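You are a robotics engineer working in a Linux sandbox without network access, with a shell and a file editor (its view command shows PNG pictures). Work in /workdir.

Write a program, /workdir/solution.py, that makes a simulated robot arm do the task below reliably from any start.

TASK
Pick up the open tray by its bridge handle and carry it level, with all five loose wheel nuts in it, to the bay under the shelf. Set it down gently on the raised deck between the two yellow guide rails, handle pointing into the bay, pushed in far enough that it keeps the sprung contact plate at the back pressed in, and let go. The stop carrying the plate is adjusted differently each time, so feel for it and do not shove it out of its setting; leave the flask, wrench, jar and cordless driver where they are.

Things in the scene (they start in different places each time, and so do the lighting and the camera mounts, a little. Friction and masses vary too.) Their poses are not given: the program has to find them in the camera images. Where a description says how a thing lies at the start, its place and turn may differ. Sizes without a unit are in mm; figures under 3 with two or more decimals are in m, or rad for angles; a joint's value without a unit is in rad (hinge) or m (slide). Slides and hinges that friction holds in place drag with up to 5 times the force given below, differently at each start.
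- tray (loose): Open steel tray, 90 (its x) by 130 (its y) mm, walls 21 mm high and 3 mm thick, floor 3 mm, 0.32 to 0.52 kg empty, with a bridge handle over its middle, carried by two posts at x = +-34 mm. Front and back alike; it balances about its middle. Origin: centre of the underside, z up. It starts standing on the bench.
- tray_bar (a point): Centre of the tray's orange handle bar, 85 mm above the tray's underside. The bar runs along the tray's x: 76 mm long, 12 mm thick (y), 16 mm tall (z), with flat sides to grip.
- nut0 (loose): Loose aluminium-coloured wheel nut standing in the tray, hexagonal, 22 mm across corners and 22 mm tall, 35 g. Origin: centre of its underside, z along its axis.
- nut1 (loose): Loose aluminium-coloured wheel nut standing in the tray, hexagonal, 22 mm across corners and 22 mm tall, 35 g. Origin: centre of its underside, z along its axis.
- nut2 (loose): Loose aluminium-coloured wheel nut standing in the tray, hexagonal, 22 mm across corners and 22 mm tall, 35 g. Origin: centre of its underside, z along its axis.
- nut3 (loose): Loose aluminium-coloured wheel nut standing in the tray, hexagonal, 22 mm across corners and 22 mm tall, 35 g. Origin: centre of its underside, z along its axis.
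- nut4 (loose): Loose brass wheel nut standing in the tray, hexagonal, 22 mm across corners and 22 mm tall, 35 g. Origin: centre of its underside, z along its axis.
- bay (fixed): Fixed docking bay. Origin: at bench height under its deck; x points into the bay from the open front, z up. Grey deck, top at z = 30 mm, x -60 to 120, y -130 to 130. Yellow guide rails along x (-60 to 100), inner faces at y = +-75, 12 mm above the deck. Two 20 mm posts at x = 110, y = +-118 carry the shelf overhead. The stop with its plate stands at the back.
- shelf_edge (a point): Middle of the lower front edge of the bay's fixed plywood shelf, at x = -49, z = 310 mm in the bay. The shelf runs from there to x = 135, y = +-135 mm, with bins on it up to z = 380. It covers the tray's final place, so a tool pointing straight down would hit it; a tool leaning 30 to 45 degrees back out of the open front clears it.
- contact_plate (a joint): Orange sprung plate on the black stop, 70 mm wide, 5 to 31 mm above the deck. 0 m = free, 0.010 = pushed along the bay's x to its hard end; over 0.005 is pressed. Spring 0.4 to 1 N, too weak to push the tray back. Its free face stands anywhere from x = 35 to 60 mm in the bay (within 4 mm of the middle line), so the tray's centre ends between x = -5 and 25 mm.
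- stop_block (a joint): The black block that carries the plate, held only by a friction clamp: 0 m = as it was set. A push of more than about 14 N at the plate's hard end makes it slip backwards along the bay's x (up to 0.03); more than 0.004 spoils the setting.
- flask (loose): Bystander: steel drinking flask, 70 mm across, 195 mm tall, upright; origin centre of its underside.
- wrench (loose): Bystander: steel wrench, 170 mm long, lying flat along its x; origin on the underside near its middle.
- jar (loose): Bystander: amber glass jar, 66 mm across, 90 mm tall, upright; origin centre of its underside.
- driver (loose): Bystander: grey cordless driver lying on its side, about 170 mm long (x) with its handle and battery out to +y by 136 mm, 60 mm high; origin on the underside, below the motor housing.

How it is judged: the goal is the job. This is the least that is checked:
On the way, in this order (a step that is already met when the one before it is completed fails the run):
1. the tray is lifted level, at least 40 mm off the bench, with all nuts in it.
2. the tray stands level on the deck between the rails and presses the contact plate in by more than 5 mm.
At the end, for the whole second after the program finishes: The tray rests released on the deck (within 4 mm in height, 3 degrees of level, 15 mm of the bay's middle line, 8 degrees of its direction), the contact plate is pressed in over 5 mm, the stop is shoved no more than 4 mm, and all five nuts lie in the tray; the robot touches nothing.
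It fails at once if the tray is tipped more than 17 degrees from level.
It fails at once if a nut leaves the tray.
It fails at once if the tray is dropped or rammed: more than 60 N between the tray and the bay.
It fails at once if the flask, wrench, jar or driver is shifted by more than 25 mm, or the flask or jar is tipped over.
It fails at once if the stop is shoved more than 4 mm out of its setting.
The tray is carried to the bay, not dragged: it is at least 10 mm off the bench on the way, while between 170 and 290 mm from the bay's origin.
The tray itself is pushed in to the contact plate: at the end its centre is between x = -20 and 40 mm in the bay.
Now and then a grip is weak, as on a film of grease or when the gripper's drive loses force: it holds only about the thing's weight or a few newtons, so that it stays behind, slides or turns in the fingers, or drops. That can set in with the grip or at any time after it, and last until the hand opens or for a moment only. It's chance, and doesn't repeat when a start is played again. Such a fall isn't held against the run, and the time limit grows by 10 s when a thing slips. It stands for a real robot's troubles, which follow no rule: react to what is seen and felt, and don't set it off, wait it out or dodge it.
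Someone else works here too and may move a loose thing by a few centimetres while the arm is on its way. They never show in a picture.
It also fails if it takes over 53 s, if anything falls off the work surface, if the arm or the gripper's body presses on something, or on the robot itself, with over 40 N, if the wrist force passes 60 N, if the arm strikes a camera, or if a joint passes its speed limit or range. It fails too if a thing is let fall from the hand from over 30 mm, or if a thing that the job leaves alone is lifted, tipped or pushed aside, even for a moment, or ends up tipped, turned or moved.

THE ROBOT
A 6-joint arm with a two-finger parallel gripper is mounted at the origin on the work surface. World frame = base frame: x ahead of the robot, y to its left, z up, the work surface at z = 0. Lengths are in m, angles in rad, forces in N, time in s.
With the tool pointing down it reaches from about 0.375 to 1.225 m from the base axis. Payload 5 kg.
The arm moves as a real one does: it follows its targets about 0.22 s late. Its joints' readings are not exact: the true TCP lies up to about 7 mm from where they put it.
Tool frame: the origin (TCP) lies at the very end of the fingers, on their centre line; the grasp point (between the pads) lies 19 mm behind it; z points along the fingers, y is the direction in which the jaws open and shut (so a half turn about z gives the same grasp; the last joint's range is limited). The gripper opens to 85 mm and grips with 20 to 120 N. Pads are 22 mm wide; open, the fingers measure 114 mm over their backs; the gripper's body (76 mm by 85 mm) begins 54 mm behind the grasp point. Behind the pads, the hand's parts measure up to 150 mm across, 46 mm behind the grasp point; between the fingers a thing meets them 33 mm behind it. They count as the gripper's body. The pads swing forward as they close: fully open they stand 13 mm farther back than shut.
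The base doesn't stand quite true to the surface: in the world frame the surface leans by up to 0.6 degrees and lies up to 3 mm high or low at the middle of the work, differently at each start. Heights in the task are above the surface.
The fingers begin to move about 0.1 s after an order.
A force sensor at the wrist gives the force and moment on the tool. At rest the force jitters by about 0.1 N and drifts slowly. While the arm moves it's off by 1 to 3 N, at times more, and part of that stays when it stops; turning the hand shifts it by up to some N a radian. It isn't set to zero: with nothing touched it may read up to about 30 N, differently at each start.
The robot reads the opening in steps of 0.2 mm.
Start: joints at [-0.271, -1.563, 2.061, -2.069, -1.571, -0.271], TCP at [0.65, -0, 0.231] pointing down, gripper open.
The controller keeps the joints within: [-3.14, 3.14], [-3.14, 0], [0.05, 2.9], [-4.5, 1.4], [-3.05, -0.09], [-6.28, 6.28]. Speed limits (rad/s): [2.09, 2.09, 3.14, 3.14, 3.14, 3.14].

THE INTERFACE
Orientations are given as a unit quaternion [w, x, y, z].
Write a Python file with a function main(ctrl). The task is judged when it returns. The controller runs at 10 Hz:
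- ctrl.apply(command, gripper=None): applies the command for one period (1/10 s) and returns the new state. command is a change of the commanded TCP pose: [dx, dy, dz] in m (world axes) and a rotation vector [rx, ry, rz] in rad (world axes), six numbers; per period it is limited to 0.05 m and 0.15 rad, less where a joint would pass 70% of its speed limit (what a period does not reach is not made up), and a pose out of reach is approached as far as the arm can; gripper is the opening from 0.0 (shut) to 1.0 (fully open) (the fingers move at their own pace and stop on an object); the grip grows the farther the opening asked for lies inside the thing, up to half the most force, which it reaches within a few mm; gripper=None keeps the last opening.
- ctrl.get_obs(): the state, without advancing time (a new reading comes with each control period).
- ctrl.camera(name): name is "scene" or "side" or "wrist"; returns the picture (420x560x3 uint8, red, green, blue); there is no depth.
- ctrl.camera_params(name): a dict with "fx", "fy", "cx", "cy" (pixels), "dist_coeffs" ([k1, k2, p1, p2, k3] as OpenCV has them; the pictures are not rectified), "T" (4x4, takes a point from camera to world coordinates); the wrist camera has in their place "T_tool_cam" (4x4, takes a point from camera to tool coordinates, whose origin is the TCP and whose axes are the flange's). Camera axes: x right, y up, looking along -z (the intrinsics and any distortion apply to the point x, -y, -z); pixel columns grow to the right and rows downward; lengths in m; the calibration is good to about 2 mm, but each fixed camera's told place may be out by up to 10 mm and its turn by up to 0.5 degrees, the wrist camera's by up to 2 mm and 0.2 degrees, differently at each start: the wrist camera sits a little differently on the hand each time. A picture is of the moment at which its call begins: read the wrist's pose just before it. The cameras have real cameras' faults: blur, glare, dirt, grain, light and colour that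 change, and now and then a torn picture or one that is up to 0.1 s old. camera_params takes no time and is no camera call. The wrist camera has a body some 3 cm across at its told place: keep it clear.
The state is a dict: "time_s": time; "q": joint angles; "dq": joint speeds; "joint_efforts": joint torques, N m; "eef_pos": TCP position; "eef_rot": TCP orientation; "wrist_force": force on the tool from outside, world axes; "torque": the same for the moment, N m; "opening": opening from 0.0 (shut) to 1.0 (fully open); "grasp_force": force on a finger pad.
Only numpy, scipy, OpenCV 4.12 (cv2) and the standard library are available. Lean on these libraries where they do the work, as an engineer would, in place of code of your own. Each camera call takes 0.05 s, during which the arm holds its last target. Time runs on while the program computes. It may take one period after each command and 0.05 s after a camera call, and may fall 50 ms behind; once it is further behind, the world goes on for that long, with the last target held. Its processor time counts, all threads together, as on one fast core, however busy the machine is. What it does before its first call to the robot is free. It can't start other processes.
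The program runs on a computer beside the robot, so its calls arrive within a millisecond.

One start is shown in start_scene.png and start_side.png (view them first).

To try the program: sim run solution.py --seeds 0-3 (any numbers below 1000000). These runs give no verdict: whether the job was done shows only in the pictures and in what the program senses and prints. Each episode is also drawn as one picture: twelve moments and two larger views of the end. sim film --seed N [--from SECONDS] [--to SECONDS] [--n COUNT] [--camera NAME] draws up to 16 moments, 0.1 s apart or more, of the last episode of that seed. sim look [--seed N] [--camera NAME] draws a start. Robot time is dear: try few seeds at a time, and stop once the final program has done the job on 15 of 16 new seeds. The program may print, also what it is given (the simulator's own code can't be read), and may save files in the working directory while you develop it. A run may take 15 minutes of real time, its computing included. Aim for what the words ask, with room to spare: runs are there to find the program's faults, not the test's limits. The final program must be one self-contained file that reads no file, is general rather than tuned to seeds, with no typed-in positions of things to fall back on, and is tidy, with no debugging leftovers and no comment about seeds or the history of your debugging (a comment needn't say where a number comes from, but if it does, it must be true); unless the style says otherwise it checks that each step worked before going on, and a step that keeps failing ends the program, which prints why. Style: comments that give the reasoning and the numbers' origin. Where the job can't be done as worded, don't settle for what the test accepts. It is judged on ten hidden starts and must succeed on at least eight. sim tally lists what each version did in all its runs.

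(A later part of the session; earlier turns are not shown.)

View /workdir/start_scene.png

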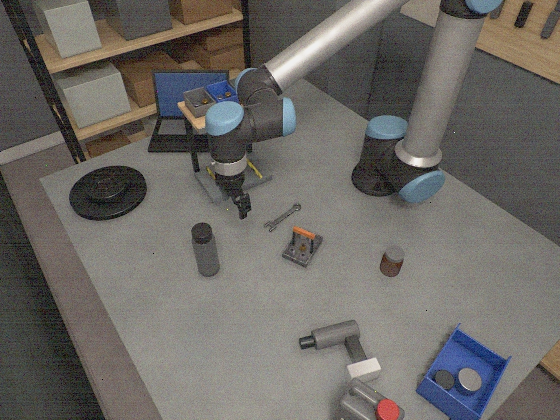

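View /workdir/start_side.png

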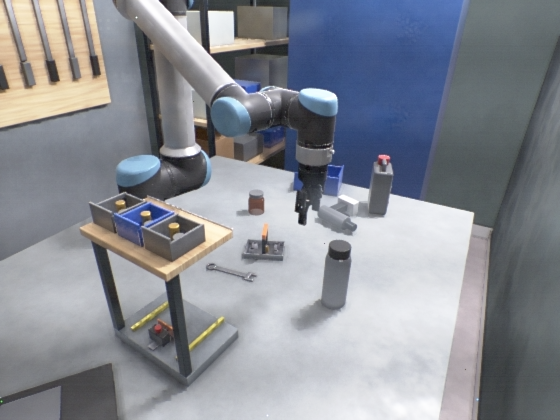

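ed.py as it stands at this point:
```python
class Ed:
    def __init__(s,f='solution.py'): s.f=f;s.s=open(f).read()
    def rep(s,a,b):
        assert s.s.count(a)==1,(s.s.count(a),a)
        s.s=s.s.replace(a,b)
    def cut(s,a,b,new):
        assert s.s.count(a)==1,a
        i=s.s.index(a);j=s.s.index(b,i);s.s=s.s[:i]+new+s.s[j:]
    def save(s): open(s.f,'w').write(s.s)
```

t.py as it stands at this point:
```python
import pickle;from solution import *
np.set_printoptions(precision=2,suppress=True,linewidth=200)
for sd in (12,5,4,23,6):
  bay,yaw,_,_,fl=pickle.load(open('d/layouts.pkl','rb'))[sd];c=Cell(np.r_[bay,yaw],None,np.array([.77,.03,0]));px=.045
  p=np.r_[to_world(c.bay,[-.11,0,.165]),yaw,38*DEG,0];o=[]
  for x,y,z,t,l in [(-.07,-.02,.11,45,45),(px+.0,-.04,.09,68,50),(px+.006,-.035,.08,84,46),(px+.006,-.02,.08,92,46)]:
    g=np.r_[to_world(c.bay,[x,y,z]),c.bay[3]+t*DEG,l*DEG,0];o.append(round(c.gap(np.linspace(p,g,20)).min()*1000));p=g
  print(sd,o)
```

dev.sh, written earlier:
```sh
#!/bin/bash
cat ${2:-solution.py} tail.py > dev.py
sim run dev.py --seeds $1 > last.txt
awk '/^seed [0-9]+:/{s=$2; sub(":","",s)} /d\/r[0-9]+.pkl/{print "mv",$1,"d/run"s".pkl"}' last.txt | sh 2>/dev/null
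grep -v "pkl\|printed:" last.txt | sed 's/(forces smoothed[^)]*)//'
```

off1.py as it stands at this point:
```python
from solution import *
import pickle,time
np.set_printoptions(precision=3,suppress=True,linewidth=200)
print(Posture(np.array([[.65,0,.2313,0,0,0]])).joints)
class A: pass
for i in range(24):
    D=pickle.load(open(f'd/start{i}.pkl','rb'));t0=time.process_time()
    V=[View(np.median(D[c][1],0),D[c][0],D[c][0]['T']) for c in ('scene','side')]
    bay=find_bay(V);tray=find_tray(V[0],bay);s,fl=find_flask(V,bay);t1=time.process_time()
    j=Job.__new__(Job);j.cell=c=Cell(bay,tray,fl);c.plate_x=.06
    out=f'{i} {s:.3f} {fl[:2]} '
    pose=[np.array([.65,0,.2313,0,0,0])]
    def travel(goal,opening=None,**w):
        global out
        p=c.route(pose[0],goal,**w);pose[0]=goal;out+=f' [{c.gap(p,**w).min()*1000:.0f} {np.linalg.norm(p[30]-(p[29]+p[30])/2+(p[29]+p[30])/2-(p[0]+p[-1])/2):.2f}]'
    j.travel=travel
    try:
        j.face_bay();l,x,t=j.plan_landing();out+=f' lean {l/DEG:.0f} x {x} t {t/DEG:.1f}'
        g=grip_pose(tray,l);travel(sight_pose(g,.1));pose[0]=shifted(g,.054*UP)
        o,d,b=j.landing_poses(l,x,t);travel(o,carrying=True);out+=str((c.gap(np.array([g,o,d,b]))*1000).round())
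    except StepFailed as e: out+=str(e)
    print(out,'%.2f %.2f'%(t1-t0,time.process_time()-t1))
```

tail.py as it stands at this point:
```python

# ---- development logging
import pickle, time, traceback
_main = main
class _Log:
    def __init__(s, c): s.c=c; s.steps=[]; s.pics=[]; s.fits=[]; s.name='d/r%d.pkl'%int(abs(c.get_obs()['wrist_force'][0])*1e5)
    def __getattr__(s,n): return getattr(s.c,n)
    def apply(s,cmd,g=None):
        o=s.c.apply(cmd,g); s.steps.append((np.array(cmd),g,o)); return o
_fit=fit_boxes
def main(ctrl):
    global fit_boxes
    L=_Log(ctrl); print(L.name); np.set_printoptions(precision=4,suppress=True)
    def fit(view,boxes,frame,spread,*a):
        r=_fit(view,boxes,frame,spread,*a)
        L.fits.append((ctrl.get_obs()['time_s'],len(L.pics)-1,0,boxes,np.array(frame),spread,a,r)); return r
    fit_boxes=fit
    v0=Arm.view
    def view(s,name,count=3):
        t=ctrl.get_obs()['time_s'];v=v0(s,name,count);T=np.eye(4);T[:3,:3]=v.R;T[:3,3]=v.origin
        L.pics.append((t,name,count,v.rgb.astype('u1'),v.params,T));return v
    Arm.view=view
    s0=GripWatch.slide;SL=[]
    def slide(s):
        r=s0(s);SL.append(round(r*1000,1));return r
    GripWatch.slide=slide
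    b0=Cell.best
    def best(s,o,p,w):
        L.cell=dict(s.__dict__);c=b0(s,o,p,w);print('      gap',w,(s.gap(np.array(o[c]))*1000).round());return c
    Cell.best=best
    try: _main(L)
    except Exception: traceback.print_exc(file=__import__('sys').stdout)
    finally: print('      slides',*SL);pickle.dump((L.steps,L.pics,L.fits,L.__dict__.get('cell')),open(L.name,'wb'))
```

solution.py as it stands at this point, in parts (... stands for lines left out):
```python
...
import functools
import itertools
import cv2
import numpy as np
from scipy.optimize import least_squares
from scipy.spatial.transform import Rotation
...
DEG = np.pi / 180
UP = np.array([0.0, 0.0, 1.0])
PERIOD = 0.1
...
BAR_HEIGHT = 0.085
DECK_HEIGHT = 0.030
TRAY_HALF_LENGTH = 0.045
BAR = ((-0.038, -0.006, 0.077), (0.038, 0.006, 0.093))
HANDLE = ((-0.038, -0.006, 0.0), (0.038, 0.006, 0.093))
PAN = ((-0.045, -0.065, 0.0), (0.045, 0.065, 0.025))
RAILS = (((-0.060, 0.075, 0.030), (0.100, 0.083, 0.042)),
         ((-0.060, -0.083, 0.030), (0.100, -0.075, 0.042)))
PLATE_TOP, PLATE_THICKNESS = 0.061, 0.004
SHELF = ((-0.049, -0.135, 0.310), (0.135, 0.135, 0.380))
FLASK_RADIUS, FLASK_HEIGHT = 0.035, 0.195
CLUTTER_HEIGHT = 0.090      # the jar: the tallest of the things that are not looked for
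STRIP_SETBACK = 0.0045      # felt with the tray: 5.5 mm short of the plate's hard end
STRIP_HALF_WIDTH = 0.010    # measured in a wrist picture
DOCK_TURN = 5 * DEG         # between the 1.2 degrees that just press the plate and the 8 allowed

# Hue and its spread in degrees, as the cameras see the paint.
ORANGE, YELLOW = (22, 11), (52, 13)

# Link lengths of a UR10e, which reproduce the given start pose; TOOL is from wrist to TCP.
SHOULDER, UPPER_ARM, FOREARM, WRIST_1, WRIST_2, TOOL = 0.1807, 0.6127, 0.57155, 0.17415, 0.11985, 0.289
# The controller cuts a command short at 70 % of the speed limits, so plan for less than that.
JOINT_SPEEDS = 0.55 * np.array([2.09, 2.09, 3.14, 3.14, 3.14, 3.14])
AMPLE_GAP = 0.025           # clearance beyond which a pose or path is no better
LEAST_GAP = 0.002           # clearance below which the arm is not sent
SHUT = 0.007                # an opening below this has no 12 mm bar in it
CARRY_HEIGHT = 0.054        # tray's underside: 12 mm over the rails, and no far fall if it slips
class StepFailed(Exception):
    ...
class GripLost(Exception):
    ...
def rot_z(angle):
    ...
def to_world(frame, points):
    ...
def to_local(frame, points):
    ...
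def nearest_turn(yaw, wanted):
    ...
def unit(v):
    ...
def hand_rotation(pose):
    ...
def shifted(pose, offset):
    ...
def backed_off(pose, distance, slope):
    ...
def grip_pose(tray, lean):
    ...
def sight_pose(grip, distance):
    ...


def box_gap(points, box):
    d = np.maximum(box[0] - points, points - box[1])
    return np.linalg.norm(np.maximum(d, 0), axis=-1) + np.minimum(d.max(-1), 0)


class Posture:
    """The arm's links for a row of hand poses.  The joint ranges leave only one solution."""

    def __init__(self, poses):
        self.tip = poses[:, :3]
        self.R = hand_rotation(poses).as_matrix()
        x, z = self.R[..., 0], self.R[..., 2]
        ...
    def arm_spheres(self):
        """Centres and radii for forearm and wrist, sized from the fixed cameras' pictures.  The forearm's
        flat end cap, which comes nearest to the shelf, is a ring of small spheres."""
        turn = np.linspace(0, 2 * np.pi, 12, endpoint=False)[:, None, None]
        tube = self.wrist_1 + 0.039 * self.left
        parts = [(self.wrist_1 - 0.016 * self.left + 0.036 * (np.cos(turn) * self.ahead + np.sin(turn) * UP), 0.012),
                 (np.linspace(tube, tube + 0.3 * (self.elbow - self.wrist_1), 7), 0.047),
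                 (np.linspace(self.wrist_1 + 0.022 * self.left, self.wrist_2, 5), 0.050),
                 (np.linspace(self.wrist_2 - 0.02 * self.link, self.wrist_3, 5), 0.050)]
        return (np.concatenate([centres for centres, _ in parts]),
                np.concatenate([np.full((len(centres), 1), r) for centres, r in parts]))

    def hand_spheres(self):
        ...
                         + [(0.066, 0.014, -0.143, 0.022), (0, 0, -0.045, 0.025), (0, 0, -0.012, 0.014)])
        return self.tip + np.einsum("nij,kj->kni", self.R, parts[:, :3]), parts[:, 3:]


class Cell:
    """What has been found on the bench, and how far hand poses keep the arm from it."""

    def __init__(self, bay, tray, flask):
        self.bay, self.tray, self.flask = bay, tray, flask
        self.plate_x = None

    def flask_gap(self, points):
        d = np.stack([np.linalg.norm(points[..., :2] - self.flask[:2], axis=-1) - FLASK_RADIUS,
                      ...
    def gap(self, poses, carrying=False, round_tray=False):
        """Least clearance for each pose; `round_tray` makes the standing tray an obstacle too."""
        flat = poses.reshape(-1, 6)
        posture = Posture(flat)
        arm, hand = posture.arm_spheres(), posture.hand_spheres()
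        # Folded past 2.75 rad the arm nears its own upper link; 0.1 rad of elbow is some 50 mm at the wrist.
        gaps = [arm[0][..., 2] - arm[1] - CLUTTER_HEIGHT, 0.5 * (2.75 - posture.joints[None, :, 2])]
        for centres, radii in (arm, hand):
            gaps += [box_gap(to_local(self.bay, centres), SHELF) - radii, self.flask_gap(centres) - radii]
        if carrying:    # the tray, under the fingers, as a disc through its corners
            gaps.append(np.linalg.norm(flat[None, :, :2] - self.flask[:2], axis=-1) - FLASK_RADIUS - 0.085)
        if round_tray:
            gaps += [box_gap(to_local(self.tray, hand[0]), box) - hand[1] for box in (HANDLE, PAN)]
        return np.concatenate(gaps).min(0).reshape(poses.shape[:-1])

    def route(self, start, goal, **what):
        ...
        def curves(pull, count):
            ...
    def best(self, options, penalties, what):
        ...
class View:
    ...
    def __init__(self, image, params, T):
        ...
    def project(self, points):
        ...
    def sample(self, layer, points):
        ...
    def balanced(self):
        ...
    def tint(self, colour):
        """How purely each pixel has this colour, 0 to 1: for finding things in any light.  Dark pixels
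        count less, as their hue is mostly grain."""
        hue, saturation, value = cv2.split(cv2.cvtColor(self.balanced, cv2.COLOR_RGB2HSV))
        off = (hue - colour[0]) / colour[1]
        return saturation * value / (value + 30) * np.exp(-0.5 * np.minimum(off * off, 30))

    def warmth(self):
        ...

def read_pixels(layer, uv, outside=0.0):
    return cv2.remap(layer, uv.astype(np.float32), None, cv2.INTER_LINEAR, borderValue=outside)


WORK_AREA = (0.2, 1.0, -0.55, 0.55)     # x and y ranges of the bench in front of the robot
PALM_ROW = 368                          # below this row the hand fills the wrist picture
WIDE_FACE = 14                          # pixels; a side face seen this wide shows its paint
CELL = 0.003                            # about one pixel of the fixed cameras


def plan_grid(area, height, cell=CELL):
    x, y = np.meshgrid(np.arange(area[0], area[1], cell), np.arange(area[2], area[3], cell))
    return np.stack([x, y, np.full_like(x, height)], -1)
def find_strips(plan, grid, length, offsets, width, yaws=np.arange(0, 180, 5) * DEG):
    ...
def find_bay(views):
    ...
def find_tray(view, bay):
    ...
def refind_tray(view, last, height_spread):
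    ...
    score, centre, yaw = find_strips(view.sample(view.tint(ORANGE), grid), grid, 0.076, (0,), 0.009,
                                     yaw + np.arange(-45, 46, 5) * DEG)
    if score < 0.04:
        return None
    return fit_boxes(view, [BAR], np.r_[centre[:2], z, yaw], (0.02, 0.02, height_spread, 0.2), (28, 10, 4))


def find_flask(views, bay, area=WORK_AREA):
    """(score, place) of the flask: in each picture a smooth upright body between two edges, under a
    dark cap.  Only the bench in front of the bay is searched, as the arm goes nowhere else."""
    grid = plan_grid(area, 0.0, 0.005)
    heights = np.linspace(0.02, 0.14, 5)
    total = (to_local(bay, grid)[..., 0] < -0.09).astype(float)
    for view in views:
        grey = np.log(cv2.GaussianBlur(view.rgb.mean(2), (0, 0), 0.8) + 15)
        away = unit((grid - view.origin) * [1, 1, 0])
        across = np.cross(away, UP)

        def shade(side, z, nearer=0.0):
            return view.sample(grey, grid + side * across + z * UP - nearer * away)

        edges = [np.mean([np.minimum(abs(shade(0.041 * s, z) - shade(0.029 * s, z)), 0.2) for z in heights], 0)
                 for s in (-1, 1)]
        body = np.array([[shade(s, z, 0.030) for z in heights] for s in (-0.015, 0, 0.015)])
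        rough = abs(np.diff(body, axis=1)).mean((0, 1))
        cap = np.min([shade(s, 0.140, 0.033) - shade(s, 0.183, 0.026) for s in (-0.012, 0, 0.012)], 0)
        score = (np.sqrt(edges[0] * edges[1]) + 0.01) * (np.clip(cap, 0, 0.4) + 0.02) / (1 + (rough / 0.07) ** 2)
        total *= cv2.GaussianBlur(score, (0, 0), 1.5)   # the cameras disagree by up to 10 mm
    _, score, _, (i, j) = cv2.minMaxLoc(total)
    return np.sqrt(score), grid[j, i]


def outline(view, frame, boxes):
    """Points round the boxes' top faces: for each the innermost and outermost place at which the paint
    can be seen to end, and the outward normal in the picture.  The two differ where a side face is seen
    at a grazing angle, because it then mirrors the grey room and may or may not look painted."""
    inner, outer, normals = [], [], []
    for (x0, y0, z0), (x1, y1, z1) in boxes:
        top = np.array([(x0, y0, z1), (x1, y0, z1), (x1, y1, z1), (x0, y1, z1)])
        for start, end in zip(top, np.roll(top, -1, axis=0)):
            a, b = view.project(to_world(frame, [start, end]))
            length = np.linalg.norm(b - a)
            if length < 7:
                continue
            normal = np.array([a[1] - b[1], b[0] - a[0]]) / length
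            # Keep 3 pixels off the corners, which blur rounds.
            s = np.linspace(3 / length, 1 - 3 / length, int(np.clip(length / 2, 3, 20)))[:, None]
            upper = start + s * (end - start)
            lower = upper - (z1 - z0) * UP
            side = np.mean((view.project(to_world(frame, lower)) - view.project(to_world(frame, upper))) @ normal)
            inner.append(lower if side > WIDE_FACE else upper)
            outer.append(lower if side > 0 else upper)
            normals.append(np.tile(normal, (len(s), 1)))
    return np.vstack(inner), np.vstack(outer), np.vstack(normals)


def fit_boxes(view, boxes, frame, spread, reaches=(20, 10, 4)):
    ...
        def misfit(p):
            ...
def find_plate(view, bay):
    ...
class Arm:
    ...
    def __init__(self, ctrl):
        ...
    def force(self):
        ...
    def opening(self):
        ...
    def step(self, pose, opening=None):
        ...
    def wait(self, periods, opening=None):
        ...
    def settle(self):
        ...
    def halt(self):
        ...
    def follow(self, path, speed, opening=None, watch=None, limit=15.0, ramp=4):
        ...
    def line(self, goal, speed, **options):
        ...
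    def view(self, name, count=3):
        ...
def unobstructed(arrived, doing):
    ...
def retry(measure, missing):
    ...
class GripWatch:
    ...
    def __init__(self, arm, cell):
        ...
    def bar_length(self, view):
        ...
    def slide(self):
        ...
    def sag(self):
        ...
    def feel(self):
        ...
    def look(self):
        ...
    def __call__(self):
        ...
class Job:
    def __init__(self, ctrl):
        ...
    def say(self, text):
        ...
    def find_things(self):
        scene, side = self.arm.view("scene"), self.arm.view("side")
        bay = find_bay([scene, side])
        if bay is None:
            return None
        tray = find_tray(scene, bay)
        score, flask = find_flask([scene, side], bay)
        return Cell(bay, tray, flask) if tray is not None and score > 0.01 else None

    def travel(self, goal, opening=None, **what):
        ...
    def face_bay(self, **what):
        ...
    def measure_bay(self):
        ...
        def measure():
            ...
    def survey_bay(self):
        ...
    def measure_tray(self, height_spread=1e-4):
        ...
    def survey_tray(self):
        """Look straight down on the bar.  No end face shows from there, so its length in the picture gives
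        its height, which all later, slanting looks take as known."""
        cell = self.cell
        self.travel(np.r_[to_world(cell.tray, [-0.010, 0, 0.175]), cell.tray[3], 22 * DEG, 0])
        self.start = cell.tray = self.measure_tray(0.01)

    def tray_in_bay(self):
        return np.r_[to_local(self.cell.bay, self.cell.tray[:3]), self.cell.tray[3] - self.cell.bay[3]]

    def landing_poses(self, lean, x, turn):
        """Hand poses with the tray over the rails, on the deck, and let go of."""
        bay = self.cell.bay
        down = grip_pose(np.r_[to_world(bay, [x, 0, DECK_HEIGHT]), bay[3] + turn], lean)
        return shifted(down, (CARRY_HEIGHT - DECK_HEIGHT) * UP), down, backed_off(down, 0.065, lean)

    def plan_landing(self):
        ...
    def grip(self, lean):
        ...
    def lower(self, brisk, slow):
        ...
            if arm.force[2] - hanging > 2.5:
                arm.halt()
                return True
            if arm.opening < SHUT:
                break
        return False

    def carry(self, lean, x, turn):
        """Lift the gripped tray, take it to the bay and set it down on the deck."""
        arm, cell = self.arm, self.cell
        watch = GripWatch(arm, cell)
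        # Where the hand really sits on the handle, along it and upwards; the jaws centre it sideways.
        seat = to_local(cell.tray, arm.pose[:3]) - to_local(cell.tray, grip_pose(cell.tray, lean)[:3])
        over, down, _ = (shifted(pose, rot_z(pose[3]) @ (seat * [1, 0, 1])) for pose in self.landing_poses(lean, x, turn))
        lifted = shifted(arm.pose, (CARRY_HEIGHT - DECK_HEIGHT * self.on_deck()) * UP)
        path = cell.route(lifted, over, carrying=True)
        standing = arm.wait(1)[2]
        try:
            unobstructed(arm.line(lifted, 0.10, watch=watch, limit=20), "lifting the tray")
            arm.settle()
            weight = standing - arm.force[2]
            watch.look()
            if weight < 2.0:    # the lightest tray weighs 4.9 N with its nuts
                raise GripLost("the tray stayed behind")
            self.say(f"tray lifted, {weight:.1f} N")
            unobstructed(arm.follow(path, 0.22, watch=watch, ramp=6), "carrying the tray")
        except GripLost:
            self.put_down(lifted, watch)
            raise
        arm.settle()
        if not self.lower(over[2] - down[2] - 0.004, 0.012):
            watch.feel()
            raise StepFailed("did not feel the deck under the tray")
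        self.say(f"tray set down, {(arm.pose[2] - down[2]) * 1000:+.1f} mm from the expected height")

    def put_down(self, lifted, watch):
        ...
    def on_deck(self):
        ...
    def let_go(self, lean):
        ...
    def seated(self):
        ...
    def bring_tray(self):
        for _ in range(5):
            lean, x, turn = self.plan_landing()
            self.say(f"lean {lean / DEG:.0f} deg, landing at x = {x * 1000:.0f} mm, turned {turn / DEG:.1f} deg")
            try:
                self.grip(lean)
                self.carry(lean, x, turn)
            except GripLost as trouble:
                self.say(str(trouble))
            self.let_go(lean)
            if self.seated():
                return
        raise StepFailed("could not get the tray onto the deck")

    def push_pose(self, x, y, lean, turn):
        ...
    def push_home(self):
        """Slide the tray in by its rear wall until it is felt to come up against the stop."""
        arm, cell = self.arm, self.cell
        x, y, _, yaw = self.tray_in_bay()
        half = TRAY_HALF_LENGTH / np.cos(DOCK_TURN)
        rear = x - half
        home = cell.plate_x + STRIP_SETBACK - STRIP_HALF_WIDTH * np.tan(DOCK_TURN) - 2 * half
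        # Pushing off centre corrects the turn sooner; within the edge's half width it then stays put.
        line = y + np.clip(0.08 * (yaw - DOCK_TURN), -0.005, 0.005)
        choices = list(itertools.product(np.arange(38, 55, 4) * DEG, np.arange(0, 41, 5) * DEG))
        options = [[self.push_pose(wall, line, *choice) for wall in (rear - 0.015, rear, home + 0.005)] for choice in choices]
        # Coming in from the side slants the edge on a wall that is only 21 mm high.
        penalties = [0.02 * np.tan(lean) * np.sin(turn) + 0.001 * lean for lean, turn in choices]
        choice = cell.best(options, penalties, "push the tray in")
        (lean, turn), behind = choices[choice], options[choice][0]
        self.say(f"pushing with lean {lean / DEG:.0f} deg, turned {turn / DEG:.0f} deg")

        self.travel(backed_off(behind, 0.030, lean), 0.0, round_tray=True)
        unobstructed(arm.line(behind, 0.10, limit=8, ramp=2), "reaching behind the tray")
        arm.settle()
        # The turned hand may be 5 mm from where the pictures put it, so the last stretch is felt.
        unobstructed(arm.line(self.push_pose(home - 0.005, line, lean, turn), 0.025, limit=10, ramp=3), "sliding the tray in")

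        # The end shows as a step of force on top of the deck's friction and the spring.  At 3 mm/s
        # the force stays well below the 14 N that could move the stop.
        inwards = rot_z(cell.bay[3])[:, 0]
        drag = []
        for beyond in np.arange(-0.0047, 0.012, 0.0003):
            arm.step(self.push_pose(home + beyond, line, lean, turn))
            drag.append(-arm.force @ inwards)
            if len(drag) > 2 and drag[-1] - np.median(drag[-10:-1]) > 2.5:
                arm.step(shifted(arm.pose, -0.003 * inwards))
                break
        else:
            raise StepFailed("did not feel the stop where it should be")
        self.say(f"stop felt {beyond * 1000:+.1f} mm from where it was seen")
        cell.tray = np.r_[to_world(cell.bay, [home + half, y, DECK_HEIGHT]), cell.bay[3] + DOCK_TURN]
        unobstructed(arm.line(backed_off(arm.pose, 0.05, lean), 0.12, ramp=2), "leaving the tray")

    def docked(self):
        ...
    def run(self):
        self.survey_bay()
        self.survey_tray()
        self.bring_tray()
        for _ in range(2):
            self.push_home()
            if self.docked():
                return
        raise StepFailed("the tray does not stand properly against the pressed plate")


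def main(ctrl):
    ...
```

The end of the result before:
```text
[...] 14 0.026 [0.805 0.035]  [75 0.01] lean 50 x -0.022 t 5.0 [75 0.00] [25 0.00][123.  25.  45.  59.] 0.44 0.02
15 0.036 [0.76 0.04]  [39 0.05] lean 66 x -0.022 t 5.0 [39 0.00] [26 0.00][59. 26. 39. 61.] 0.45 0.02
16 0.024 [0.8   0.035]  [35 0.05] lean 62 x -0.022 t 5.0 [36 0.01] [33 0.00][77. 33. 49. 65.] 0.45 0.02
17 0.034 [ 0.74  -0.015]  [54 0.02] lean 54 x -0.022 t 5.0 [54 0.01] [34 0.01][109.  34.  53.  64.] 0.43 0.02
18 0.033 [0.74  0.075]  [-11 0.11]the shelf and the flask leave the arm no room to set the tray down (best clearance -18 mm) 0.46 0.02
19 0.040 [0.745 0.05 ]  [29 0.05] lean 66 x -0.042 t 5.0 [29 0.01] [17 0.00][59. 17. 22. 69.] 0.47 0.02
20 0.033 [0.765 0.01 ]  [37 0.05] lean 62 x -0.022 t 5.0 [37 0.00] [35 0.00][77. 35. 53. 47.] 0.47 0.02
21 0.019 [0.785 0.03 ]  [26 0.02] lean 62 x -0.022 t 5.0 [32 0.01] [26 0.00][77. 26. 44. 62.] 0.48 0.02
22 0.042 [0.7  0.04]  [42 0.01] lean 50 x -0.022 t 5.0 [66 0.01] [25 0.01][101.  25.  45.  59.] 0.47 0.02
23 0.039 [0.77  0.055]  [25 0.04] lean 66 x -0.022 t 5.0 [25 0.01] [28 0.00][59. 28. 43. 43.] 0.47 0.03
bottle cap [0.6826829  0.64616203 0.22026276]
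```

```bash
cd /workdir; python3 - <<'E'
from ed import Ed
import shutil
e=Ed()
e.rep('ORANGE, YELLOW = (22, 11), (52, 13)','ORANGE, YELLOW, RED = (22, 11), (52, 13), (356, 8)')
e.rep('off = (hue - colour[0]) / colour[1]','off = (np.where(hue < colour[0] - 180, hue + 360, hue) - colour[0]) / colour[1]')
e.rep('''FLASK_RADIUS, FLASK_HEIGHT = 0.035, 0.195
''','''FLASK = ((0.035, 0.170), (0.030, 0.195))    # (radius, height) of its body and of its cap
CANISTER = ((0.065, 0.190), (0.030, 0.225))  # the red-capped one behind the tray, sized from the pictures
''')
e.cut('    def __init__(self, bay, tray, flask)','    def gap(','''    def __init__(self, bay, tray, flask, canister):
        self.bay, self.tray, self.flask, self.canister = bay, tray, flask, canister
        self.plate_x = None

''')
e.rep('class Posture:','''def cylinder_gap(points, place, radius, height):
    d = np.stack([np.linalg.norm(points[..., :2] - place[:2], axis=-1) - radius, points[..., 2] - height], -1)
    return np.linalg.norm(np.maximum(d, 0), axis=-1) + np.minimum(d.max(-1), 0)


class Posture:''')
e.cut('        for centres, radii in (arm, hand)','        if round_tray','''        cylinders = [(place, *size) for place, sizes in ((self.flask, FLASK), (self.canister, CANISTER))
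                     if place is not None for size in sizes]
        for centres, radii in (arm, hand):
            gaps.append(box_gap(to_local(self.bay, centres), SHELF) - radii)
            gaps += [cylinder_gap(centres, *cylinder) - radii for cylinder in cylinders]
        if carrying:    # the tray, under the fingers, as a disc through its corners
            gaps.append(cylinder_gap(flat[None, :, :3], self.flask, *FLASK[0]) - 0.085)
''')
e.rep('def outline(','''def find_canister(views):
    """Place of the canister's red cap, or None if the cameras do not both see one.  Leaning far back,
    the wrist can reach it from a tray at the back of the bench."""
    grid = plan_grid((*WORK_AREA[:3], 0.9), 0.218, 0.005)
    red = np.min([cv2.blur(view.sample(view.tint(RED), grid), (7, 7)) for view in views], axis=0)
    _, score, _, (i, j) = cv2.minMaxLoc(red)
    return grid[j, i] if score > 0.04 else None


def outline(''')
e.rep('Cell(bay, tray, flask) if','Cell(bay, tray, flask, find_canister([scene, side])) if')
e.cut('    def landing_poses','    def grip(','''    def landing_poses(self, lean, x, turn, hover):
        """Hand poses with the tray `hover` over the deck, on the deck, and let go of."""
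        bay = self.cell.bay
        down = grip_pose(np.r_[to_world(bay, [x, 0, DECK_HEIGHT]), bay[3] + turn], lean)
        return shifted(down, hover * UP), down, backed_off(down, 0.065, lean)

    def plan_landing(self):
        """(lean, x, turn, hover) for the tray's first place on the deck.  More lean takes the forearm back
        from the shelf but brings the hand down towards the flask.  Setting the tray down nearer the edge
        (its middle at least 18 mm inside), turned further (4 mm from the rails at 8 degrees) or from lower
        over the rails (6 mm) gains room too, and is used only as far as needed."""
        choices = list(itertools.product(np.arange(42, 67, 2) * DEG, (-0.022, -0.032, -0.042),
                                         DOCK_TURN + np.array([0, 1.5, 3]) * DEG, (CARRY_HEIGHT - DECK_HEIGHT, 0.018)))
        options = []
        for choice in choices:
            grip = grip_pose(self.cell.tray, choice[0])
            options.append([grip, sight_pose(grip, 0.06), *self.landing_poses(*choice)])
        penalties = [0.010 * lean - 0.1 * x + 0.05 * turn - 0.3 * hover for lean, x, turn, hover in choices]
        return choices[self.cell.best(options, penalties, "set the tray down")]

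''')
e.rep('def carry(self, lean, x, turn):','def carry(self, landing):')
e.rep('''        watch = GripWatch(arm, cell)
''','''        lean = landing[0]
        watch = GripWatch(arm, cell)
''')
e.rep('self.landing_poses(lean, x, turn))\n        lifted','self.landing_poses(*landing))\n        lifted')
e.rep('            lean, x, turn = self.plan_landing()\n','            lean, x, turn, _ = landing = self.plan_landing()\n')
e.rep('self.carry(lean, x, turn)','self.carry(landing)')
e.save()
shutil.copy('solution.py','exp.py')
e=Ed('exp.py')
e.rep('        self.survey_tray()\n','''        c=self.cell;a=self.arm;L=self.plan_landing();print(L);o=self.landing_poses(*L)[0];inw=rot_z(c.bay[3])[:,0]
        self.travel(shifted(o,0.002*UP));c.flask=None
        for k in range(120):
            a.step(shifted(a.pose,.0007*inw+.0003*UP));print('%.1f'%(1000*c.gap(np.r_[a.obs['eef_pos'],a.pose[3:]])),end=' ',flush=True)
        return
''')
e.save()
E
sed -i 's/c=Cell(bay,tray,fl)/c=Cell(bay,tray,fl,find_canister(V))/; s/l,x,t=j.plan/l,x,t,h=j.plan/; s/landing_poses(l,x,t)/landing_poses(l,x,t,h)/; s/{s:.3f} {fl\[:2\]}/{c.canister}/;s/x {x} /x {x} h {h:.3f} /' off1.py; OMP_NUM_THREADS=1 python3 off1.py | cut -c1-170; ./dev.sh 0 exp.py
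```

```text
[[-0.271 -1.564  2.062 -2.069 -1.571 -0.271]]
0 [0.685 0.665 0.218]  [27 0.06] lean 62 x -0.042 h 0.024 t 5.0 [27 0.01] [5 0.00][77.  5.  4.  5.] 0.48 0.08
1 [0.7   0.635 0.218]  [37 0.02] lean 50 x -0.022 h 0.024 t 5.0 [56 0.00] [25 0.00][123.  25.  44.  54.] 0.48 0.06
2 [0.695 0.66  0.218]  [30 0.06] lean 66 x -0.042 h 0.024 t 5.0 [30 0.00] [18 0.00][59. 18. 23. 63.] 0.46 0.07
3 [0.695 0.625 0.218]  [59 0.02] lean 50 x -0.022 h 0.024 t 5.0 [62 0.00] [25 0.01][123.  25.  45.  59.] 0.47 0.06
4 [0.685 0.65  0.218]  [26 0.02] lean 64 x -0.022 h 0.024 t 5.0 [28 0.01] [25 0.00][67. 25. 43. 62.] 0.48 0.07
5 [0.675 0.63  0.218]  [38 0.02] lean 60 x -0.022 h 0.024 t 5.0 [39 0.00] [32 0.00][85. 32. 49. 66.] 0.50 0.07
6 [0.695 0.655 0.218]  [25 0.02] lean 60 x -0.022 h 0.024 t 5.0 [37 0.04] [25 0.00][85. 25. 43. 50.] 0.52 0.08
7 [0.68  0.655 0.218]  [26 0.05] lean 60 x -0.022 h 0.024 t 8.0 [26 0.09] [13 0.00][85. 13. 11. 12.] 0.52 0.09
8 [0.7   0.635 0.218]  [36 0.04] lean 50 x -0.022 h 0.024 t 5.0 [54 0.00] [25 0.00][107.  25.  34.  48.] 0.49 0.08
9 [0.685 0.645 0.218]  [39 0.04] lean 52 x -0.022 h 0.024 t 5.0 [52 0.00] [29 0.00][108.  29.  44.  55.] 0.49 0.08
10 [0.685 0.665 0.218]  [32 0.05] lean 64 x -0.042 h 0.024 t 6.5 [32 0.04] [17 0.01][26. 17. 18. 19.] 0.50 0.09
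11 [0.685 0.65  0.218]  [28 0.02] lean 64 x -0.022 h 0.024 t 5.0 [28 0.01] [26 0.01][68. 26. 42. 62.] 0.50 0.07
12 [0.685 0.645 0.218]  [40 0.02] lean 60 x -0.022 h 0.024 t 5.0 [40 0.01] [33 0.00][85. 33. 50. 59.] 0.48 0.06
13 [0.685 0.66  0.218]  [26 0.05] lean 64 x -0.022 h 0.024 t 6.5 [26 0.01] [27 0.01][68. 27. 27. 29.] 0.48 0.07
14 [0.69  0.63  0.218]  [75 0.01] lean 50 x -0.022 h 0.024 t 5.0 [75 0.00] [25 0.00][123.  25.  45.  59.] 0.46 0.06
15 [0.695 0.645 0.218]  [39 0.05] lean 66 x -0.022 h 0.024 t 5.0 [39 0.00] [26 0.00][59. 26. 39. 61.] 0.47 0.08
16 [0.695 0.645 0.218]  [35 0.05] lean 60 x -0.022 h 0.024 t 5.0 [36 0.01] [25 0.00][85. 25. 42. 60.] 0.46 0.07
17 [0.685 0.655 0.218]  [54 0.02] lean 52 x -0.022 h 0.024 t 5.0 [54 0.01] [29 0.01][116.  29.  46.  57.] 0.49 0.06
18 [0.685 0.665 0.218]  [-11 0.22]the shelf and the flask leave the arm no room to set the tray down (best clearance -13 mm) 0.52 0.07
19 [0.685 0.655 0.218]  [29 0.05] lean 66 x -0.042 h 0.024 t 5.0 [29 0.01] [17 0.00][59. 17. 22. 69.] 0.51 0.08
20 [0.69  0.63  0.218]  [37 0.05] lean 60 x -0.022 h 0.024 t 5.0 [37 0.00] [26 0.00][85. 26. 44. 49.] 0.49 0.07
21 [0.695 0.64  0.218]  [26 0.02] lean 62 x -0.022 h 0.024 t 5.0 [32 0.01] [26 0.00][77. 26. 44. 62.] 0.44 0.06
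22 [0.685 0.665 0.218]  [44 0.01] lean 50 x -0.022 h 0.024 t 5.0 [66 0.01] [25 0.01][101.  25.  45.  59.] 0.43 0.06
23 [0.68  0.65  0.218]  [25 0.04] lean 64 x -0.032 h 0.024 t 5.0 [25 0.01] [26 0.00][25. 26. 40. 52.] 0.43 0.07
seed 0: stopped at 9.59 s: the arm or the gripper's body pressed on something with over 40 N (arm forearm on bay_c5) (9.59 s, 0.42 s of it while the program computed)
  peaks : {'wrist_N': 0.81, 'joint_speed': 0.43}
          gap look into the bay [27.]
      3.2 s  bay measured, plate at x = 49.4 mm
          gap set the tray down [ 83. 132.   6.   5.   5.]
    (np.float64(1.0821041362364843), -0.042, np.float64(0.11344640137963141), 0.024)
    6.0 5.7 5.3 4.7 4.1 3.5 2.9 2.3 1.7 1.1 0.5 -0.1 -0.7 -1.3 -1.9 -2.5 -3.1 -3.7 -4.3 -4.9 -5.5 -6.1 -6.7 -7.3 -7.9 -8.5 -9.1 -9.7 -10.3 -10.9 -11.5 -12.1 -12.7 -13.3 -13.9 -14.5 -14.3 -14.0 -13.7 -14.1 -14.7 -15.3 -15.9 -16.5 -17.1 -17.7 -18.3 -18.9 -19.3 -19.5       slides
seed 0 drawn, picture: /workdir/pics/film_34_0.png
1 run
```

```bash
cd /workdir; cat > t.py <<'E'
import pickle;from solution import *
np.set_printoptions(precision=1,suppress=True,linewidth=220)
s,p,f,c=pickle.load(open('d/run0.pkl','rb'));bay=c['bay'];print(bay*[1000,1000,1000,57.3])
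A=np.r_[s[-1][2]['eef_pos']+[0,0,.0003],bay[3]+6.5*DEG,62*DEG,0]
B=np.r_[np.array([.541,-.201,0])+rot_z(-114*DEG)@[-.0565,0,.105],-114*DEG,45*DEG,0]
for P in (A,B):
  cen,r=Posture(P[None]).arm_spheres();L=to_local(bay,cen)
  for top in (.38,.33,.322):
    g=(box_gap(L,(SHELF[0],(.135,.135,top)))-r)[:,0]*1000;print(top,g[:12].min().round(1),g[12:19],g[19:].min().round(1))
  print(L[12:17,0]*1000)
T=[]
for sd in (0,3,13):
  bay,yaw,*_=pickle.load(open('d/layouts.pkl','rb'))[sd];fr=np.r_[bay,yaw]
  D=pickle.load(open(f'd/start{sd}.pkl','rb'));v=View(np.mean(D['side'][1],0),D['side'][0],D['side'][0]['T'])
  im=cv2.resize(v.rgb[:,:,::-1],None,fx=4,fy=4,interpolation=cv2.INTER_CUBIC).clip(0,255).astype('u1')
  for (x0,x1,y,z),col in (((-.049,.135,.135,.31),(0,0,255)),((-.049,.135,.135,.326),(0,255,255)),((0.01,.105,.125,.372),(0,255,0))):
    u=v.project(to_world(fr,[[x0,-y,z],[x1,-y,z],[x1,y,z],[x0,y,z]]));cv2.polylines(im,[(u*4+1.5).astype('i4')],True,col)
  u=(u.mean(0)*4).astype(int);T.append(im[u[1]-220:u[1]+280,u[0]-330:u[0]+370])
cv2.imwrite('m0.png',np.hstack(T))
E
python3 t.py
```

View /workdir/m0.png

```text
[ 551.6 -197.7    6.5 -113.3]
0.38 -19.5 [ 3.  -0.4 -1.5  3.4 15.9 36.6 60.9] -16.6
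0.33 -11.1 [ 3.  -0.4  4.1 21.4 44.6 70.2 96.9] -16.6
0.322 -8.8 [  3.    0.3   8.2  27.1  50.8  76.6 103.4] -16.6
[[ -99.  -116.4  307. ]
 [ -95.6 -133.   330.1]
 [ -92.2 -149.5  353.2]
 [ -88.8 -166.   376.2]
 [ -85.4 -182.5  399.3]]
0.38 -23.3 [ 2.5 -0.9 -4.4 -3.7 11.8 34.7 60.4] -17.2
0.33 -15.3 [  2.5   2.8  12.1  28.4  50.4  75.1 101.2] -17.2
0.322 -10.7 [  2.7   6.3  17.9  35.2  57.4  82.2 108.3] -16.8
[[ -98.5  -94.8  326.7]
 [ -95.1 -112.5  348.8]
 [ -91.6 -130.2  370.9]
 [ -88.2 -148.   393.1]
 [ -84.7 -165.7  415.2]]
```

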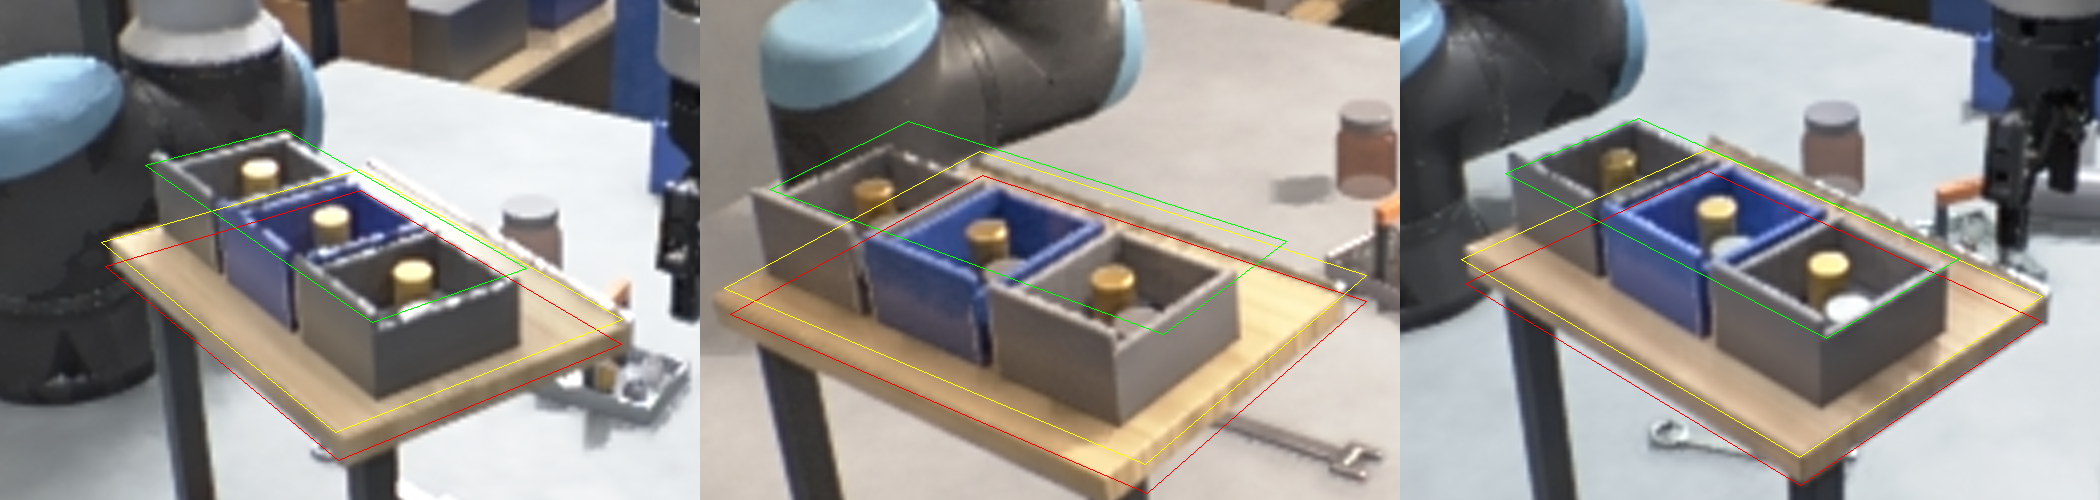

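```bash
cd /workdir; python3 - <<'E'
from ed import Ed
import shutil
e=Ed()
e.rep('''SHELF = ((-0.049, -0.135, 0.310), (0.135, 0.135, 0.380))
''','''SHELF = (((-0.049, -0.135, 0.310), (0.135, 0.135, 0.332)),     # the board
         ((0.000, -0.135, 0.310), (0.135, 0.135, 0.380)))       # the bins, which the pictures show set back
''')
e.rep('''            gaps.append(box_gap(to_local(self.bay, centres), SHELF) - radii)
''','''            gaps += [box_gap(to_local(self.bay, centres), box) - radii for box in SHELF]
''')
e.cut('        """Centres and radii for forearm','        turn = np.linspace','''        """Centres and radii for forearm and wrist.  The forearm's flat end cap, which comes nearest to the
        shelf, is a ring of small spheres 54 mm out from the forearm's axis; it was found to touch at 50."""
''')
e.rep('self.wrist_1 - 0.016 * self.left','self.wrist_1 - 0.003 * self.left')
e.rep('7), 0.047),','7), 0.051),')
e.rep('np.linspace(self.wrist_1 + 0.022 * self.left, self.wrist_2, 5)','np.linspace(tube, self.wrist_2, 5)')
e.rep('def find_canister(','''def register(view, bay):
    """Shift a fixed camera, whose told place and turn are worth up to 20 mm on the bench, so that it
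    sees the rails where the wrist camera did."""
    shifts = plan_grid((-0.03, 0.03, -0.03, 0.03), 0.0, 0.002).reshape(-1, 1, 3)
    yellow = np.minimum(view.tint(YELLOW), 0.3)

    def cover(aside):
        line = [(x, y + aside, 0.040) for x in np.linspace(-0.060, 0.100, 41) for y in (-0.079, 0.079)]
        return view.sample(yellow, to_world(bay, line) + shifts).mean(1)

    score = cover(0) - 0.5 * (cover(-0.008) + cover(0.008))
    if score.max() > 0.02:
        view.origin = view.origin - shifts[score.argmax(), 0]
    return view


def find_canister(''')
e.rep('''        self.start = cell.tray = self.measure_tray(0.01)
''','''        self.start = cell.tray = self.measure_tray(0.01)

    def survey_flask(self):
        """Place the flask again, now that the bay is measured and the arm is off it: the hand may have to
        pass close over it."""
        cell = self.cell
        x, y, _ = cell.flask
        views = [register(self.arm.view(name), cell.bay) for name in ("scene", "side")]
        score, flask = find_flask(views, cell.bay, (x - 0.07, x + 0.07, y - 0.07, y + 0.07), 0.003)
        if score > FLASK_SCORE:
            cell.flask = flask
''')
e.rep('        self.survey_tray()\n','        self.survey_tray()\n        self.survey_flask()\n')
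e.rep('def find_flask(views, bay, area=WORK_AREA):','def find_flask(views, bay, area=WORK_AREA, cell=0.005):')
e.rep('plan_grid(area, 0.0, 0.005)','plan_grid(area, 0.0, cell)')
e.rep('(0, 0), 1.5)   # the cameras disagree by up to 10 mm','(0, 0), 1.5)   # the cameras do not quite agree')
e.rep('score > 0.01 else','score > FLASK_SCORE else')
e.rep('WIDE_FACE = 14 ','FLASK_SCORE = 0.01                      # a flask in plain view scores 0.02 to 0.05\nWIDE_FACE = 14 ')
e.save()
shutil.copy('solution.py','exp.py')
e=Ed('exp.py')
e.rep('''        cell.tray = np.r_[to_world(cell.bay, [home''','''        arm.line(shifted(arm.pose,-.003*inwards),.05,ramp=1);arm.settle();z0=arm.pose[2];f0=arm.wait(1)[2]
        for k in range(36):
            arm.step(shifted(arm.pose,-.0004*UP))
            if arm.force[2]-f0>2:break
        print('      TIP HEIGHT %.1f'%((z0-arm.obs['eef_pos'][2])*1000));arm.step(shifted(arm.pose,.004*UP))
        cell.tray = np.r_[to_world(cell.bay, [home''')
e.save()
e=Ed('tail.py')
e.rep('    b0=Cell.best','''    f0=find_flask
    def ff(*a):
        r=f0(*a);print('      flask %.3f'%r[0],r[1][:2],[(v.origin-v.params['T'][:3,3])[:2] for v in a[0]]);return r
    globals()['find_flask']=ff
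    b0=Cell.best''')
e.save()
E
OMP_NUM_THREADS=1 python3 off1.py | cut -c1-170 | sed 's/\[0.[67].*0.218\]//'; ./dev.sh 0-3 exp.py
```

```text
[[-0.271 -1.564  2.062 -2.069 -1.571 -0.271]]
0   [30 0.02] lean 60 x -0.042 h 0.024 t 5.0 [39 0.01] [12 0.00][85. 12. 11. 12.] 0.54 0.07
1   [72 0.02] lean 50 x -0.022 h 0.024 t 5.0 [73 0.00] [25 0.00][123.  25.  45.  59.] 0.53 0.08
2   [28 0.02] lean 64 x -0.042 h 0.024 t 5.0 [39 0.00] [26 0.00][68. 26. 27. 64.] 0.54 0.08
3   [75 0.02] lean 50 x -0.022 h 0.024 t 5.0 [75 0.00] [25 0.01][123.  25.  45.  59.] 0.52 0.08
4   [51 0.02] lean 62 x -0.022 h 0.024 t 5.0 [51 0.01] [29 0.00][74. 29. 36. 70.] 0.53 0.08
5   [57 0.02] lean 56 x -0.022 h 0.024 t 5.0 [55 0.00] [25 0.00][101.  25.  39.  68.] 0.57 0.08
6   [53 0.02] lean 58 x -0.022 h 0.024 t 5.0 [48 0.04] [29 0.00][93. 29. 41. 57.] 0.57 0.09
7   [29 0.02] lean 52 x -0.042 h 0.024 t 6.5 [29 0.05] [17 0.00][116.  17.  17.  17.] 0.57 0.10
8   [55 0.01] lean 50 x -0.022 h 0.024 t 5.0 [71 0.00] [25 0.00][107.  25.  34.  48.] 0.53 0.08
9   [57 0.01] lean 50 x -0.022 h 0.024 t 5.0 [69 0.00] [25 0.00][106.  25.  43.  59.] 0.49 0.07
10   [39 0.02] lean 62 x -0.042 h 0.024 t 6.5 [31 0.01] [25 0.03][36. 25. 24. 24.] 0.52 0.09
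11   [51 0.02] lean 62 x -0.022 h 0.024 t 5.0 [51 0.01] [30 0.01][77. 30. 36. 70.] 0.54 0.08
12   [57 0.02] lean 56 x -0.022 h 0.024 t 5.0 [57 0.00] [26 0.00][101.  26.  40.  68.] 0.52 0.08
13   [46 0.02] lean 62 x -0.022 h 0.024 t 5.0 [28 0.01] [27 0.01][77. 27. 29. 31.] 0.54 0.08
14   [75 0.01] lean 50 x -0.022 h 0.024 t 5.0 [75 0.00] [25 0.00][122.  25.  45.  59.] 0.54 0.08
15   [30 0.02] lean 62 x -0.022 h 0.024 t 5.0 [49 0.00] [25 0.00][77. 25. 29. 65.] 0.51 0.07
16   [48 0.02] lean 58 x -0.022 h 0.024 t 5.0 [54 0.01] [29 0.00][92. 29. 38. 68.] 0.52 0.08
17   [64 0.02] lean 50 x -0.022 h 0.024 t 5.0 [71 0.01] [25 0.01][123.  25.  45.  59.] 0.50 0.07
18   [-11 0.21]the shelf and the flask leave the arm no room to set the tray down (best clearance -10 mm) 0.53 0.08
19   [33 0.02] lean 64 x -0.042 h 0.024 t 5.0 [48 0.00] [26 0.00][68. 26. 28. 75.] 0.52 0.08
20   [41 0.02] lean 58 x -0.022 h 0.024 t 5.0 [45 0.00] [30 0.00][91. 30. 40. 51.] 0.51 0.08
21   [52 0.02] lean 60 x -0.022 h 0.024 t 5.0 [52 0.01] [31 0.00][85. 31. 38. 70.] 0.52 0.07
22   [45 0.01] lean 50 x -0.022 h 0.024 t 5.0 [75 0.01] [25 0.01][101.  25.  45.  59.] 0.50 0.07
23   [49 0.02] lean 62 x -0.022 h 0.024 t 5.0 [50 0.01] [25 0.00][33. 25. 32. 64.] 0.52 0.08
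seed 0: ran (35.09 s, 0.44 s of it while the program computed)
  peaks : {'wrist_N': 5.83, 'joint_speed': 0.52}
          flask 0.039 [0.695 0.05 ] [array([0., 0.]), array([0., 0.])]
          gap look into the bay [49.]
      3.3 s  bay measured, plate at x = 49.4 mm
          flask 0.037 [0.709 0.046] [array([ 0.016, -0.004]), array([0.002, 0.014])]
          gap set the tray down [ 86. 135.  17.  20.  20.]
      5.3 s  lean 62 deg, landing at x = -42 mm, turned 8.0 deg
     11.0 s  tray lifted, 7.1 N
     16.8 s  tray set down, +2.1 mm from the expected height
          gap push the tray in [35. 31. 30.]
     18.4 s  pushing with lean 42 deg, turned 25 deg
     27.9 s  stop felt +6.7 mm from where it was seen
          TIP HEIGHT 8.6
          gap look into the bay [49.]
     33.6 s  plate pressed 5.9 mm, tray -3.1 mm off the middle, turned 3.7 deg
    done: the tray is docked
          slides 0.0 0.5 0.5 0.5 0.5 0.0 0.0 0.5
seed 1: ran (34.66 s, 0.46 s of it while the program computed)
  peaks : {'wrist_N': 7.92, 'joint_speed': 0.44}
          flask 0.021 [0.775 0.085] [array([0., 0.]), array([0., 0.])]
          gap look into the bay [73.]
      3.0 s  bay measured, plate at x = 57.8 mm
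          flask 0.029 [0.774 0.072] [array([-0.008, -0.02 ]), array([-0.006,  0.018])]
          gap set the tray down [128. 183.  25.  45.  59.]
      4.9 s  lean 50 deg, landing at x = -22 mm, turned 5.0 deg
     10.7 s  tray lifted, 7.3 N
     17.2 s  tray set down, +0.6 mm from the expected height
          gap push the tray in [77. 71. 54.]
     18.8 s  pushing with lean 38 deg, turned 0 deg
     27.9 s  stop felt +5.8 mm from where it was seen
          TIP HEIGHT 6.7
          gap look into the bay [75.]
     33.2 s  plate pressed 5.9 mm, tray +0.9 mm off the middle, turned 4.3 deg
    done: the tray is docked
          slides 0.0 0.0 0.0 0.0 0.0 0.0 0.5 0.5 0.0
seed 2: ran (47.08 s, 0.43 s of it while the program computed)
  peaks : {'wrist_N': 6.37, 'joint_speed': 0.51}
          flask 0.032 [0.745 0.03 ] [array([0., 0.]), array([0., 0.])]
          gap look into the bay [48.]
      3.2 s  bay measured, plate at x = 43.1 mm
          flask 0.045 [0.741 0.017] [array([ 0.   , -0.026]), array([-0.012,  0.006])]
          gap set the tray down [74. 91. 28. 29. 55.]
      5.1 s  lean 64 deg, landing at x = -42 mm, turned 5.0 deg
     11.9 s  tray lifted, 6.4 N
     17.3 s  tray set down, +2.7 mm from the expected height
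          gap push the tray in [44. 52. 29.]
     18.9 s  pushing with lean 54 deg, turned 10 deg
     28.1 s  stop felt +5.8 mm from where it was seen
          TIP HEIGHT 6.2
          gap look into the bay [48.]
     33.2 s  plate pressed 5.2 mm, tray -1.7 mm off the middle, turned 3.1 deg
          gap push the tray in [39. 32. 31.]
     33.2 s  pushing with lean 54 deg, turned 10 deg
     40.5 s  stop felt +5.8 mm from where it was seen
          TIP HEIGHT 6.2
          gap look into the bay [48.]
     45.6 s  plate pressed 5.3 mm, tray -1.7 mm off the middle, turned 2.8 deg
    stopped: the tray does not stand properly against the pressed plate
          slides 0.0 0.0 0.0 0.0 0.0 -0.5 -0.5 -0.5
seed 3: ran (35.34 s, 0.44 s of it while the program computed)
  peaks : {'wrist_N': 7.69, 'joint_speed': 0.43}
          flask 0.043 [0.785 0.06 ] [array([0., 0.]), array([0., 0.])]
          gap look into the bay [75.]
      2.9 s  bay measured, plate at x = 54.1 mm
          flask 0.065 [0.784 0.059] [array([-0.002, -0.006]), array([-0.006,  0.004])]
          gap set the tray down [125. 179.  25.  45.  59.]
      5.3 s  lean 50 deg, landing at x = -22 mm, turned 5.0 deg
     10.9 s  tray lifted, 8.6 N
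     17.9 s  tray set down, +1.5 mm from the expected height
          gap push the tray in [85. 78. 62.]
     19.5 s  pushing with lean 38 deg, turned 0 deg
     28.4 s  stop felt +5.5 mm from where it was seen
          TIP HEIGHT 7.1
          gap look into the bay [75.]
     33.9 s  plate pressed 5.9 mm, tray -0.8 mm off the middle, turned 4.5 deg
    done: the tray is docked
          slides 0.0 0.0 0.0 0.0 0.0 0.0 -0.5 0.0 -0.5 -0.5 -0.5
seed 0 drawn, picture: /workdir/pics/film_38_0.png
seed 1 drawn, picture: /workdir/pics/film_38_1.png
seed 2 drawn, picture: /workdir/pics/film_38_2.png
seed 3 drawn, picture: /workdir/pics/film_38_3.png
4 run
```

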